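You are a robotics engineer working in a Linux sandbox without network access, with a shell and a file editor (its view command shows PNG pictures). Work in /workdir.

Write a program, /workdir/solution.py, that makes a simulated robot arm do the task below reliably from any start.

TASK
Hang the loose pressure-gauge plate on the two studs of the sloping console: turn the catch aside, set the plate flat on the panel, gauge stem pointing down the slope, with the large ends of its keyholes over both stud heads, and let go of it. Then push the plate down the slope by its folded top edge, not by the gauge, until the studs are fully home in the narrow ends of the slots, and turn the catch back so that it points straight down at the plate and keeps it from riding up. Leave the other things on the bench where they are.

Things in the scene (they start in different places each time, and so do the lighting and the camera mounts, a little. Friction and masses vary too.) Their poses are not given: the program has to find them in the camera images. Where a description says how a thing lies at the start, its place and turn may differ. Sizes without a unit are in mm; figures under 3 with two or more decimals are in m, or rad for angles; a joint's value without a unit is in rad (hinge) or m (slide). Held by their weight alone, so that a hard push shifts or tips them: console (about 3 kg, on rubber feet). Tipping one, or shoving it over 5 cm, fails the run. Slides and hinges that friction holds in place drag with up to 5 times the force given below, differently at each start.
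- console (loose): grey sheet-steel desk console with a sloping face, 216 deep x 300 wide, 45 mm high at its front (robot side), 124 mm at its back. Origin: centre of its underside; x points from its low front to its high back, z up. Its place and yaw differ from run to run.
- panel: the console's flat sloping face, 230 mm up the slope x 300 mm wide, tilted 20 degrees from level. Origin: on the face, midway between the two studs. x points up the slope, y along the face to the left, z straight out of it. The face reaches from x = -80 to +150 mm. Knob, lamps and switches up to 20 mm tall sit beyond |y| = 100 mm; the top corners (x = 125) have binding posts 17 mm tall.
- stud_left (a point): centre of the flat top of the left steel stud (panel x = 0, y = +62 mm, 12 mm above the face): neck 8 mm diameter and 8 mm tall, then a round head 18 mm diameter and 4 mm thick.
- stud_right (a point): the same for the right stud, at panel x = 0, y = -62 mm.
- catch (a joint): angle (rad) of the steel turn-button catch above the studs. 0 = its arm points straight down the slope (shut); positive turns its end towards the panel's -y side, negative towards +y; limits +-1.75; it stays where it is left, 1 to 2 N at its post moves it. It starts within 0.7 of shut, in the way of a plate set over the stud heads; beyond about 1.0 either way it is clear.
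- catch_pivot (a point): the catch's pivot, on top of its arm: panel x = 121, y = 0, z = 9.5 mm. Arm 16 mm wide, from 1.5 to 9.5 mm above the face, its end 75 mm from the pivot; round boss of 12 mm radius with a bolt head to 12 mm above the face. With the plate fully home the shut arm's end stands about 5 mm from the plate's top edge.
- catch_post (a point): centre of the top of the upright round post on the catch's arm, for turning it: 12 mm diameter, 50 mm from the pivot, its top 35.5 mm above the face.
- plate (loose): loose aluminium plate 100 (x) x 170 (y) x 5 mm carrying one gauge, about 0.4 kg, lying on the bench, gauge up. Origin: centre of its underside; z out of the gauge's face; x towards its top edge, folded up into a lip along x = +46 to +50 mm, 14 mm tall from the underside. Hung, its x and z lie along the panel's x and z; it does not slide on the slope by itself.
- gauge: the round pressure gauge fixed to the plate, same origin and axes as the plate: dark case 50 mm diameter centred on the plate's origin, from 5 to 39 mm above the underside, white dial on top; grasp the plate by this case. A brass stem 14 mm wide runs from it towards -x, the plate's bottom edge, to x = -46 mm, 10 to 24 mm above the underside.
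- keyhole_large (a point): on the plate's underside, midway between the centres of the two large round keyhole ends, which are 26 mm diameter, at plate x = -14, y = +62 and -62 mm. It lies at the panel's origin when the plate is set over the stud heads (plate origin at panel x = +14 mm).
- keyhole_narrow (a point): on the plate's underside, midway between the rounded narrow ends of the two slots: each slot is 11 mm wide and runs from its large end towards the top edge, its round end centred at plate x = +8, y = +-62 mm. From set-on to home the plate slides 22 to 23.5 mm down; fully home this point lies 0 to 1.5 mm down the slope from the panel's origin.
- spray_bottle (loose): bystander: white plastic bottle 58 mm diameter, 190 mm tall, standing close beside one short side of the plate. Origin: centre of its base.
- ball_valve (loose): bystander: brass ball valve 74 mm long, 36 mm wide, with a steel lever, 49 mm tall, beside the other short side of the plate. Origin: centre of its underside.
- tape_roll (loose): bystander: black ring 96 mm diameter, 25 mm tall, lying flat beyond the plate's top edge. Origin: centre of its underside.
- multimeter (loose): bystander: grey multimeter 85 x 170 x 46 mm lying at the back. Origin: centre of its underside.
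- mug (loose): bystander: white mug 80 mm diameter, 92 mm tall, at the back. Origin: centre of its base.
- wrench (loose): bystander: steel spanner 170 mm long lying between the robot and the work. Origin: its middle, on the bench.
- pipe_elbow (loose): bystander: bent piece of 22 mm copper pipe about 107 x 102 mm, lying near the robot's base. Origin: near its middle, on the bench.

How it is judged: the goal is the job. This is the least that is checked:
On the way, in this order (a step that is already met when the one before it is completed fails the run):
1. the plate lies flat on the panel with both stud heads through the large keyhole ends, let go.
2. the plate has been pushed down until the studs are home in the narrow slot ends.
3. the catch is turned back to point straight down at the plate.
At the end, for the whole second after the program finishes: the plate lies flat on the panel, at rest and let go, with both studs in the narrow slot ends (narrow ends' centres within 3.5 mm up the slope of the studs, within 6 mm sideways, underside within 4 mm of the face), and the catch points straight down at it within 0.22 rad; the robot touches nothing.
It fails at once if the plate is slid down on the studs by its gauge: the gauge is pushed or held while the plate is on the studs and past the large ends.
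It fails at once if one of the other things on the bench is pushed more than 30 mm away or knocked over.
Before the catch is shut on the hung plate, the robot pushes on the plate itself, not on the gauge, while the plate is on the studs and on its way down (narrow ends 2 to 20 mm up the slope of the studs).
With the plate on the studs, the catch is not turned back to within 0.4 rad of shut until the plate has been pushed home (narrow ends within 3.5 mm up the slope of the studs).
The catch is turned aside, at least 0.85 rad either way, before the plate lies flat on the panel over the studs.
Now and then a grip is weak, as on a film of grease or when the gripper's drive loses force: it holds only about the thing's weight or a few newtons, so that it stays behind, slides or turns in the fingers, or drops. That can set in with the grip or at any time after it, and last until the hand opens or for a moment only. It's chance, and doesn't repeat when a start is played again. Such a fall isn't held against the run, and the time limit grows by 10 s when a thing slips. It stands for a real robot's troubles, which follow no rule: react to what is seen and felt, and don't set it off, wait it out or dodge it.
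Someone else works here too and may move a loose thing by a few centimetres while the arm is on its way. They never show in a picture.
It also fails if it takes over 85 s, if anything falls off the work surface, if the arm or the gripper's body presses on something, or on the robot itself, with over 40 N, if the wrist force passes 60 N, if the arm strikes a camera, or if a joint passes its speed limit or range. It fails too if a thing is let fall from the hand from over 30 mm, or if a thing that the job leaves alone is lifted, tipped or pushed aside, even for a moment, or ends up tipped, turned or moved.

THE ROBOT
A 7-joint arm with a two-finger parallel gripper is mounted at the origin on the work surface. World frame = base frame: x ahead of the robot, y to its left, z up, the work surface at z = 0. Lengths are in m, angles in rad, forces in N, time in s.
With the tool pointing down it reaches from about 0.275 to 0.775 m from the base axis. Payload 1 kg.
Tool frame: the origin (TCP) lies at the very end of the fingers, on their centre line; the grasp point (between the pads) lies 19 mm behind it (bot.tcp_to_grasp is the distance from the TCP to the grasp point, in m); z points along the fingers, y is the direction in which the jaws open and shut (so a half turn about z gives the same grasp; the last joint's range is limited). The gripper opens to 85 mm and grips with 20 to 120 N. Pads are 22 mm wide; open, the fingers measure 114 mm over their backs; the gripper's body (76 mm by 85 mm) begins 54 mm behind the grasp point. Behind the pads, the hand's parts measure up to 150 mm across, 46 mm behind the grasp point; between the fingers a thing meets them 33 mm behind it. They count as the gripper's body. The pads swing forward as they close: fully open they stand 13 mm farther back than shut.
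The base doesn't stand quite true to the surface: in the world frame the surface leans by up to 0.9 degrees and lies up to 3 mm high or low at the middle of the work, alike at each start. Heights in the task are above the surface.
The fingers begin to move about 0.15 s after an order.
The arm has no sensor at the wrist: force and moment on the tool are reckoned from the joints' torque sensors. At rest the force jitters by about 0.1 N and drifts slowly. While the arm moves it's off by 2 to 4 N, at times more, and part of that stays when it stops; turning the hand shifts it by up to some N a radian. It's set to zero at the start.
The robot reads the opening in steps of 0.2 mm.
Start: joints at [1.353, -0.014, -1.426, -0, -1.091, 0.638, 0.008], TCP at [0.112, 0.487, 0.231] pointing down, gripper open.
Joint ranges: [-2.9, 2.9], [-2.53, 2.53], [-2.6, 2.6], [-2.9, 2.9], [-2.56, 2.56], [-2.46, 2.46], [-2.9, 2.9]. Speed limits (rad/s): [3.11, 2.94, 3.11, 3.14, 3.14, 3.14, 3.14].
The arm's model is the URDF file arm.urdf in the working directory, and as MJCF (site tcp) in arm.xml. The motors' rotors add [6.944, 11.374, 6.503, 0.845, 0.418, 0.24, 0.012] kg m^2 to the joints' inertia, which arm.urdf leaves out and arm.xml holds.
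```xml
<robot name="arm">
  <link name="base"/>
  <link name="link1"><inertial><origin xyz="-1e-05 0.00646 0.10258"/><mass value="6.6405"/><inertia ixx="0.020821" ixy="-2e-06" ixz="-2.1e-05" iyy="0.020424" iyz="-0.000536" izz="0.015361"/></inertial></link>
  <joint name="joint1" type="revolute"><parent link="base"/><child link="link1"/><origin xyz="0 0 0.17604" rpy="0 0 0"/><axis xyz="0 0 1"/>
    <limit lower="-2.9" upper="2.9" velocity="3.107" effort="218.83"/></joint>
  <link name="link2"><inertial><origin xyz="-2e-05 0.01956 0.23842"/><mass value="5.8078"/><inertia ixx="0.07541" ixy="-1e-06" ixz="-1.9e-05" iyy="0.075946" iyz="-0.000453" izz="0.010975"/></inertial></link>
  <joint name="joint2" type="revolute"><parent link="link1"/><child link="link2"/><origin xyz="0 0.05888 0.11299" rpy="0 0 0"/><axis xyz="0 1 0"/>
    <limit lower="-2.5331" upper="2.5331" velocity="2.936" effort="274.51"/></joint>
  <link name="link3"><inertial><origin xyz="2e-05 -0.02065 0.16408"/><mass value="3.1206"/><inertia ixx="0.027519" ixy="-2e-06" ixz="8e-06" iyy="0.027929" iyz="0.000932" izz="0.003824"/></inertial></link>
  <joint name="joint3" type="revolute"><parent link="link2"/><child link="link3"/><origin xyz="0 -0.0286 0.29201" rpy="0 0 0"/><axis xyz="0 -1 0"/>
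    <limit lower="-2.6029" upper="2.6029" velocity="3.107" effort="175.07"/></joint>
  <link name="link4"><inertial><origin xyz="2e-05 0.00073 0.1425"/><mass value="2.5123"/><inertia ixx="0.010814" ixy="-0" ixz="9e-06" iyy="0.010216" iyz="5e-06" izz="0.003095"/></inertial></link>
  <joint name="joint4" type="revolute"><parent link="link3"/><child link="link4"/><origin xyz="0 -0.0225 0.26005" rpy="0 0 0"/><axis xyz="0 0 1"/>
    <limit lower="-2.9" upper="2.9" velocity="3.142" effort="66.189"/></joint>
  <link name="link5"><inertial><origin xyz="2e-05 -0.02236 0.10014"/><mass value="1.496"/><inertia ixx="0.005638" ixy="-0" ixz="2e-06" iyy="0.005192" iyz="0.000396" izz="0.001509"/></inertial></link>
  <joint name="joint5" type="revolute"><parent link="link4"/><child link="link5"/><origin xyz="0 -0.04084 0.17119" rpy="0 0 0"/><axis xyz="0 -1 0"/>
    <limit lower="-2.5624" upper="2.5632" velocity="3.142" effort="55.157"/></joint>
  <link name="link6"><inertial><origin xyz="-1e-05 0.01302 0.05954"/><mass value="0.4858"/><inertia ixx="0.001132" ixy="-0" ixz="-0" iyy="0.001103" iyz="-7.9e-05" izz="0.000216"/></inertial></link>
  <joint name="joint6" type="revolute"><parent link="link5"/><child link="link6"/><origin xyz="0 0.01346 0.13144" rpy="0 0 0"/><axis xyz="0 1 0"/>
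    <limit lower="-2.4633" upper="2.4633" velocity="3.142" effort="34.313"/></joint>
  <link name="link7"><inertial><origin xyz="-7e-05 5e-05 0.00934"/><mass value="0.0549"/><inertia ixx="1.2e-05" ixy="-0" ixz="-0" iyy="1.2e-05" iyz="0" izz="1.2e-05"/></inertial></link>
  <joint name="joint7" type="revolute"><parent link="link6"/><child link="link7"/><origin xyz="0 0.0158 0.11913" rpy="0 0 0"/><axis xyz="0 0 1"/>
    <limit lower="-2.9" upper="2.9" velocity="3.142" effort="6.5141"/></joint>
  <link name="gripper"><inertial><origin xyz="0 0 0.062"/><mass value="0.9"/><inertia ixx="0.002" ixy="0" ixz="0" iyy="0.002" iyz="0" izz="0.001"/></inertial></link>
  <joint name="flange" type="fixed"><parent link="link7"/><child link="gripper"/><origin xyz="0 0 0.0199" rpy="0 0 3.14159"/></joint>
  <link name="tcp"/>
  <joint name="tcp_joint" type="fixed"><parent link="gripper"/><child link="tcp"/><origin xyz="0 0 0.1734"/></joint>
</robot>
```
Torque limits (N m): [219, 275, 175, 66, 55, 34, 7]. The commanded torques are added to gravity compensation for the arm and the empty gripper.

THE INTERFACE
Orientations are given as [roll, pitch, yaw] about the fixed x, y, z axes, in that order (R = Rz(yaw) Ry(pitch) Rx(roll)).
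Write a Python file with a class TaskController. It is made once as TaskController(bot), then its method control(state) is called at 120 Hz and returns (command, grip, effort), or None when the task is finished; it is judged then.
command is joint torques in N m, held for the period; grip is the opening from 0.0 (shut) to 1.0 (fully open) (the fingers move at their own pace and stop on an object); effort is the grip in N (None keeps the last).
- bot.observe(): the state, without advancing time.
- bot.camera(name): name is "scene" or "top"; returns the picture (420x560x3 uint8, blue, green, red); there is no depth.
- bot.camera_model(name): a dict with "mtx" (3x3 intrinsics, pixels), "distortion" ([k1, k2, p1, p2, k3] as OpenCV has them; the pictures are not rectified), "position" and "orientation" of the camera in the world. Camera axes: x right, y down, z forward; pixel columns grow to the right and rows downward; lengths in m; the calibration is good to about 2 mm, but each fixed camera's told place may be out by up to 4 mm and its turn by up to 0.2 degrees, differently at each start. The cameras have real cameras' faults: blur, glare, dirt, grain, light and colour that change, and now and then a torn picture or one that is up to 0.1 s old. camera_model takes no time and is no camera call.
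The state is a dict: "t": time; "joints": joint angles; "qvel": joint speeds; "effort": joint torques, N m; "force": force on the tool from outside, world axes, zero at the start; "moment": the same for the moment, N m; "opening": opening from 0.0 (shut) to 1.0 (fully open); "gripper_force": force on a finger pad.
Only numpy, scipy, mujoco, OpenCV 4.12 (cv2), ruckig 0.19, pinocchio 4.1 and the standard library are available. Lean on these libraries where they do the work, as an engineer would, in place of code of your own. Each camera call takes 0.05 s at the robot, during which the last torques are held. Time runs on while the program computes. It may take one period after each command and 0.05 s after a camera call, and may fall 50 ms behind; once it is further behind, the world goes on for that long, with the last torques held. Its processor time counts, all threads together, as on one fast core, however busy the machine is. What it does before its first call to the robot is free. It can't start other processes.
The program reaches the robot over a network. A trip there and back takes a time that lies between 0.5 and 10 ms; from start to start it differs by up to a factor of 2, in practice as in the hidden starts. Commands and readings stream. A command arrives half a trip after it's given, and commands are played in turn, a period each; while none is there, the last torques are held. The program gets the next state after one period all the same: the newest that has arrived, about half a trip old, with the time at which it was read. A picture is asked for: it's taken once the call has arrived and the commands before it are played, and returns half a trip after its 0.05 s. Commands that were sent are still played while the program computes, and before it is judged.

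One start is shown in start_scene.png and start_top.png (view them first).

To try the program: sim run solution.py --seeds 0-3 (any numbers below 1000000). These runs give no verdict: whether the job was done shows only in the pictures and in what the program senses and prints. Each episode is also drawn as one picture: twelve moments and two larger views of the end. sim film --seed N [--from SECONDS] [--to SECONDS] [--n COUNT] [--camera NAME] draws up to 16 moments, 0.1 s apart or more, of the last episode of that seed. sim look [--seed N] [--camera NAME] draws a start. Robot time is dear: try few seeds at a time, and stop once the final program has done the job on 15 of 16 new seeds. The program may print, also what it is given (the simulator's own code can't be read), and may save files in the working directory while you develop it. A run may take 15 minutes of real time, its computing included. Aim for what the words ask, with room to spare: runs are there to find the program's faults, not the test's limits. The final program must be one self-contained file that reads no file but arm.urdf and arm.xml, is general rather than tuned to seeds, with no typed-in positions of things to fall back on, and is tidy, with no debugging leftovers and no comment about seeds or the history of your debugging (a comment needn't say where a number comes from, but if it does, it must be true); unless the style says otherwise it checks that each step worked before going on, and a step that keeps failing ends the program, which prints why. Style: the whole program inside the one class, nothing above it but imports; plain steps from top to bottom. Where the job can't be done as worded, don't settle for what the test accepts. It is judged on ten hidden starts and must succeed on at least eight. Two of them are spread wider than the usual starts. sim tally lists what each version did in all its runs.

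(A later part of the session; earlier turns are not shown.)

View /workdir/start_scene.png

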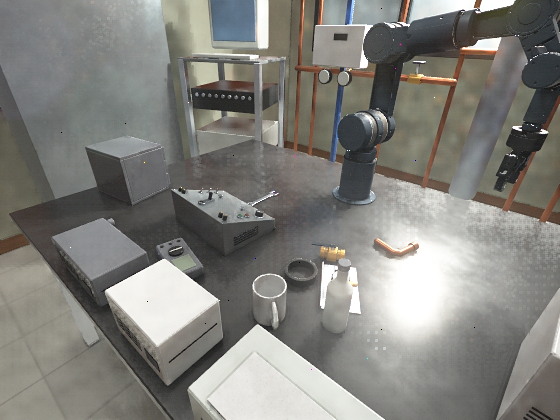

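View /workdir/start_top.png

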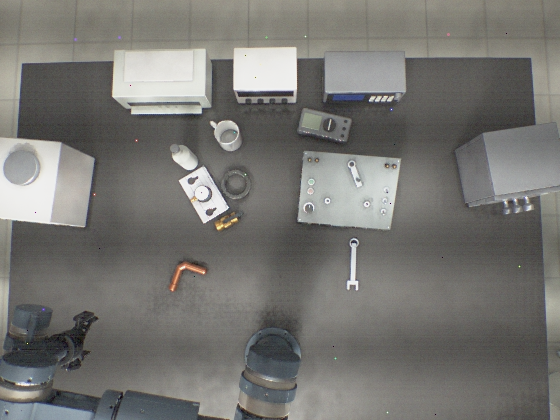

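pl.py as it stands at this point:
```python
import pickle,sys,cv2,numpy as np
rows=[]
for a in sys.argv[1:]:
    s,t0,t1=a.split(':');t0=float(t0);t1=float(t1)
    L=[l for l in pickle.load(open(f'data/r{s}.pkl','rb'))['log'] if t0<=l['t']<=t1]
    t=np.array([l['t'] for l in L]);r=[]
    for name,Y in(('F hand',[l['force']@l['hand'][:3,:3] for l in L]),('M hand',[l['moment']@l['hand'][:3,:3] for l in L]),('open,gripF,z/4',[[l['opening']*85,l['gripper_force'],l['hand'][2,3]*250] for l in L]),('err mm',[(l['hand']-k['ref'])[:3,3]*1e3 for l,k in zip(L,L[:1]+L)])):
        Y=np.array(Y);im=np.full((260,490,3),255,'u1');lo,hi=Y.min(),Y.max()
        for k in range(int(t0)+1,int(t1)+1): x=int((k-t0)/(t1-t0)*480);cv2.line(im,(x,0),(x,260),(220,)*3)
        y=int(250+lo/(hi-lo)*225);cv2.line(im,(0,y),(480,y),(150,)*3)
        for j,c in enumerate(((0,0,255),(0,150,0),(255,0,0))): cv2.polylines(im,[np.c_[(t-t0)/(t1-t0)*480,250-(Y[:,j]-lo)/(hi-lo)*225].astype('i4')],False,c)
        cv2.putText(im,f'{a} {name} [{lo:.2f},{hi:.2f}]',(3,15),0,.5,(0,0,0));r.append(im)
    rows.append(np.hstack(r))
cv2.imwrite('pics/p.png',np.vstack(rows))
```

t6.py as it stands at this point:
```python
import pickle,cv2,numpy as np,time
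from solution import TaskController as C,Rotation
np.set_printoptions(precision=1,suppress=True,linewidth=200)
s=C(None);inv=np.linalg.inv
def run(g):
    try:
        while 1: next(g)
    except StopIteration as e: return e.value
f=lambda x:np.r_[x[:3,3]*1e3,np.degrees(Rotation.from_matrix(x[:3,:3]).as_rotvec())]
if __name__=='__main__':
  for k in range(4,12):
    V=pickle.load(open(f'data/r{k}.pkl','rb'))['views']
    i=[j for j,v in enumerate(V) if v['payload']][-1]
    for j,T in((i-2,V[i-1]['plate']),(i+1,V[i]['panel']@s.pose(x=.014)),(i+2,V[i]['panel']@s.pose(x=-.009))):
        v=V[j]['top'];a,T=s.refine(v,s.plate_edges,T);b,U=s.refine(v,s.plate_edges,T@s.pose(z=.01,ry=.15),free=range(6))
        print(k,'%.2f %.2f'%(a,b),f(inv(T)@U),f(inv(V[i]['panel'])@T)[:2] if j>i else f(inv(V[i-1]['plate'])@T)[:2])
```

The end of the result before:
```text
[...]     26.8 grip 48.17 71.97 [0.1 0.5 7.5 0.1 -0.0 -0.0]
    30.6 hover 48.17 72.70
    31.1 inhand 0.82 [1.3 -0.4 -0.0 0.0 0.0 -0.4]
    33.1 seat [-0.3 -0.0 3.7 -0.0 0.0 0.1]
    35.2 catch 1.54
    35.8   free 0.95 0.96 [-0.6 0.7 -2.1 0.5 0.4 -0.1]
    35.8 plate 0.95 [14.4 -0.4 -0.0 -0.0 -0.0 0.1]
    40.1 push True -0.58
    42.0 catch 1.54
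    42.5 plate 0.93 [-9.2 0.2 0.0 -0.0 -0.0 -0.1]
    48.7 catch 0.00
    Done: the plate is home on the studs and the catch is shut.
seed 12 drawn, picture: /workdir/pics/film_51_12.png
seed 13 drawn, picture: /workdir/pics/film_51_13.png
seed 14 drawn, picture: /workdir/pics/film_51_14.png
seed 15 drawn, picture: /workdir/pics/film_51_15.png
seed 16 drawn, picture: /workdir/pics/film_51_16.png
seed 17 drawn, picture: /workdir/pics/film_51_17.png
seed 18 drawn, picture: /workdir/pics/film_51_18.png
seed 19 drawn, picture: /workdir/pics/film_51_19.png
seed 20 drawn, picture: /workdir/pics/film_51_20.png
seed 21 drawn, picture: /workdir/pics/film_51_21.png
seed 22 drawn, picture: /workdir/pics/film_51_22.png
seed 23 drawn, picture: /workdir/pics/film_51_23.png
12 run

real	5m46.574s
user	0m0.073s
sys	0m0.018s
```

```bash
cd /workdir; python3 pl.py 21:25:32 21:30.5:31.8 23:32.3:33.6 22:24:28 12:26:29; cat > ov.py <<'E'
from t6 import *
import sys
out=[]
for k in sys.argv[1:]:
    D=pickle.load(open(f'data/r{k}.pkl','rb'));v=[v for v in D['views'] if v['payload']][-1];w=v['top']
    s.picture,s.unhidden,s.projection=w['grey'],w['clear'],w['projection']
    im=cv2.cvtColor(cv2.resize(np.clip(s.picture,0,255).astype('u1'),None,fx=5,fy=5,interpolation=2),8)
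    im[...,0]=im[...,0]*cv2.resize(s.unhidden,None,fx=5,fy=5)
    T=v['hand']@s.pose(z=-.007)
    for U,c in((T,(0,0,255)),(s.refine(s.plate_edges,T)[1],(255,0,0))):
      for u in s.outline(U,s.plate_edges)[0]: cv2.circle(im,tuple(np.round(u*5+2).astype(int)),1,c,-1)
    print(k,s.refine(s.plate_edges,T)[0],f(inv(T)@U))
    out.append(cv2.getRectSubPix(im,(400,330),tuple(np.round(s.project(T,[0,0,0])*5))))
cv2.imwrite('pics/z.png',np.hstack(out))
E
python3 ov.py 21 23 17 19
```

View /workdir/pics/p.png

View /workdir/pics/z.png

```text
21 0.76406646 [-4.8 -1.5 -0.  -0.   0.   2.6]
23 0.81710356 [ 1.4 -0.4  0.   0.  -0.  -0.4]
17 0.83784604 [ 1.8 -0.   0.   0.   0.  -1.3]
19 0.83278406 [ 2.2  0.  -0.   0.  -0.   0.7]
```

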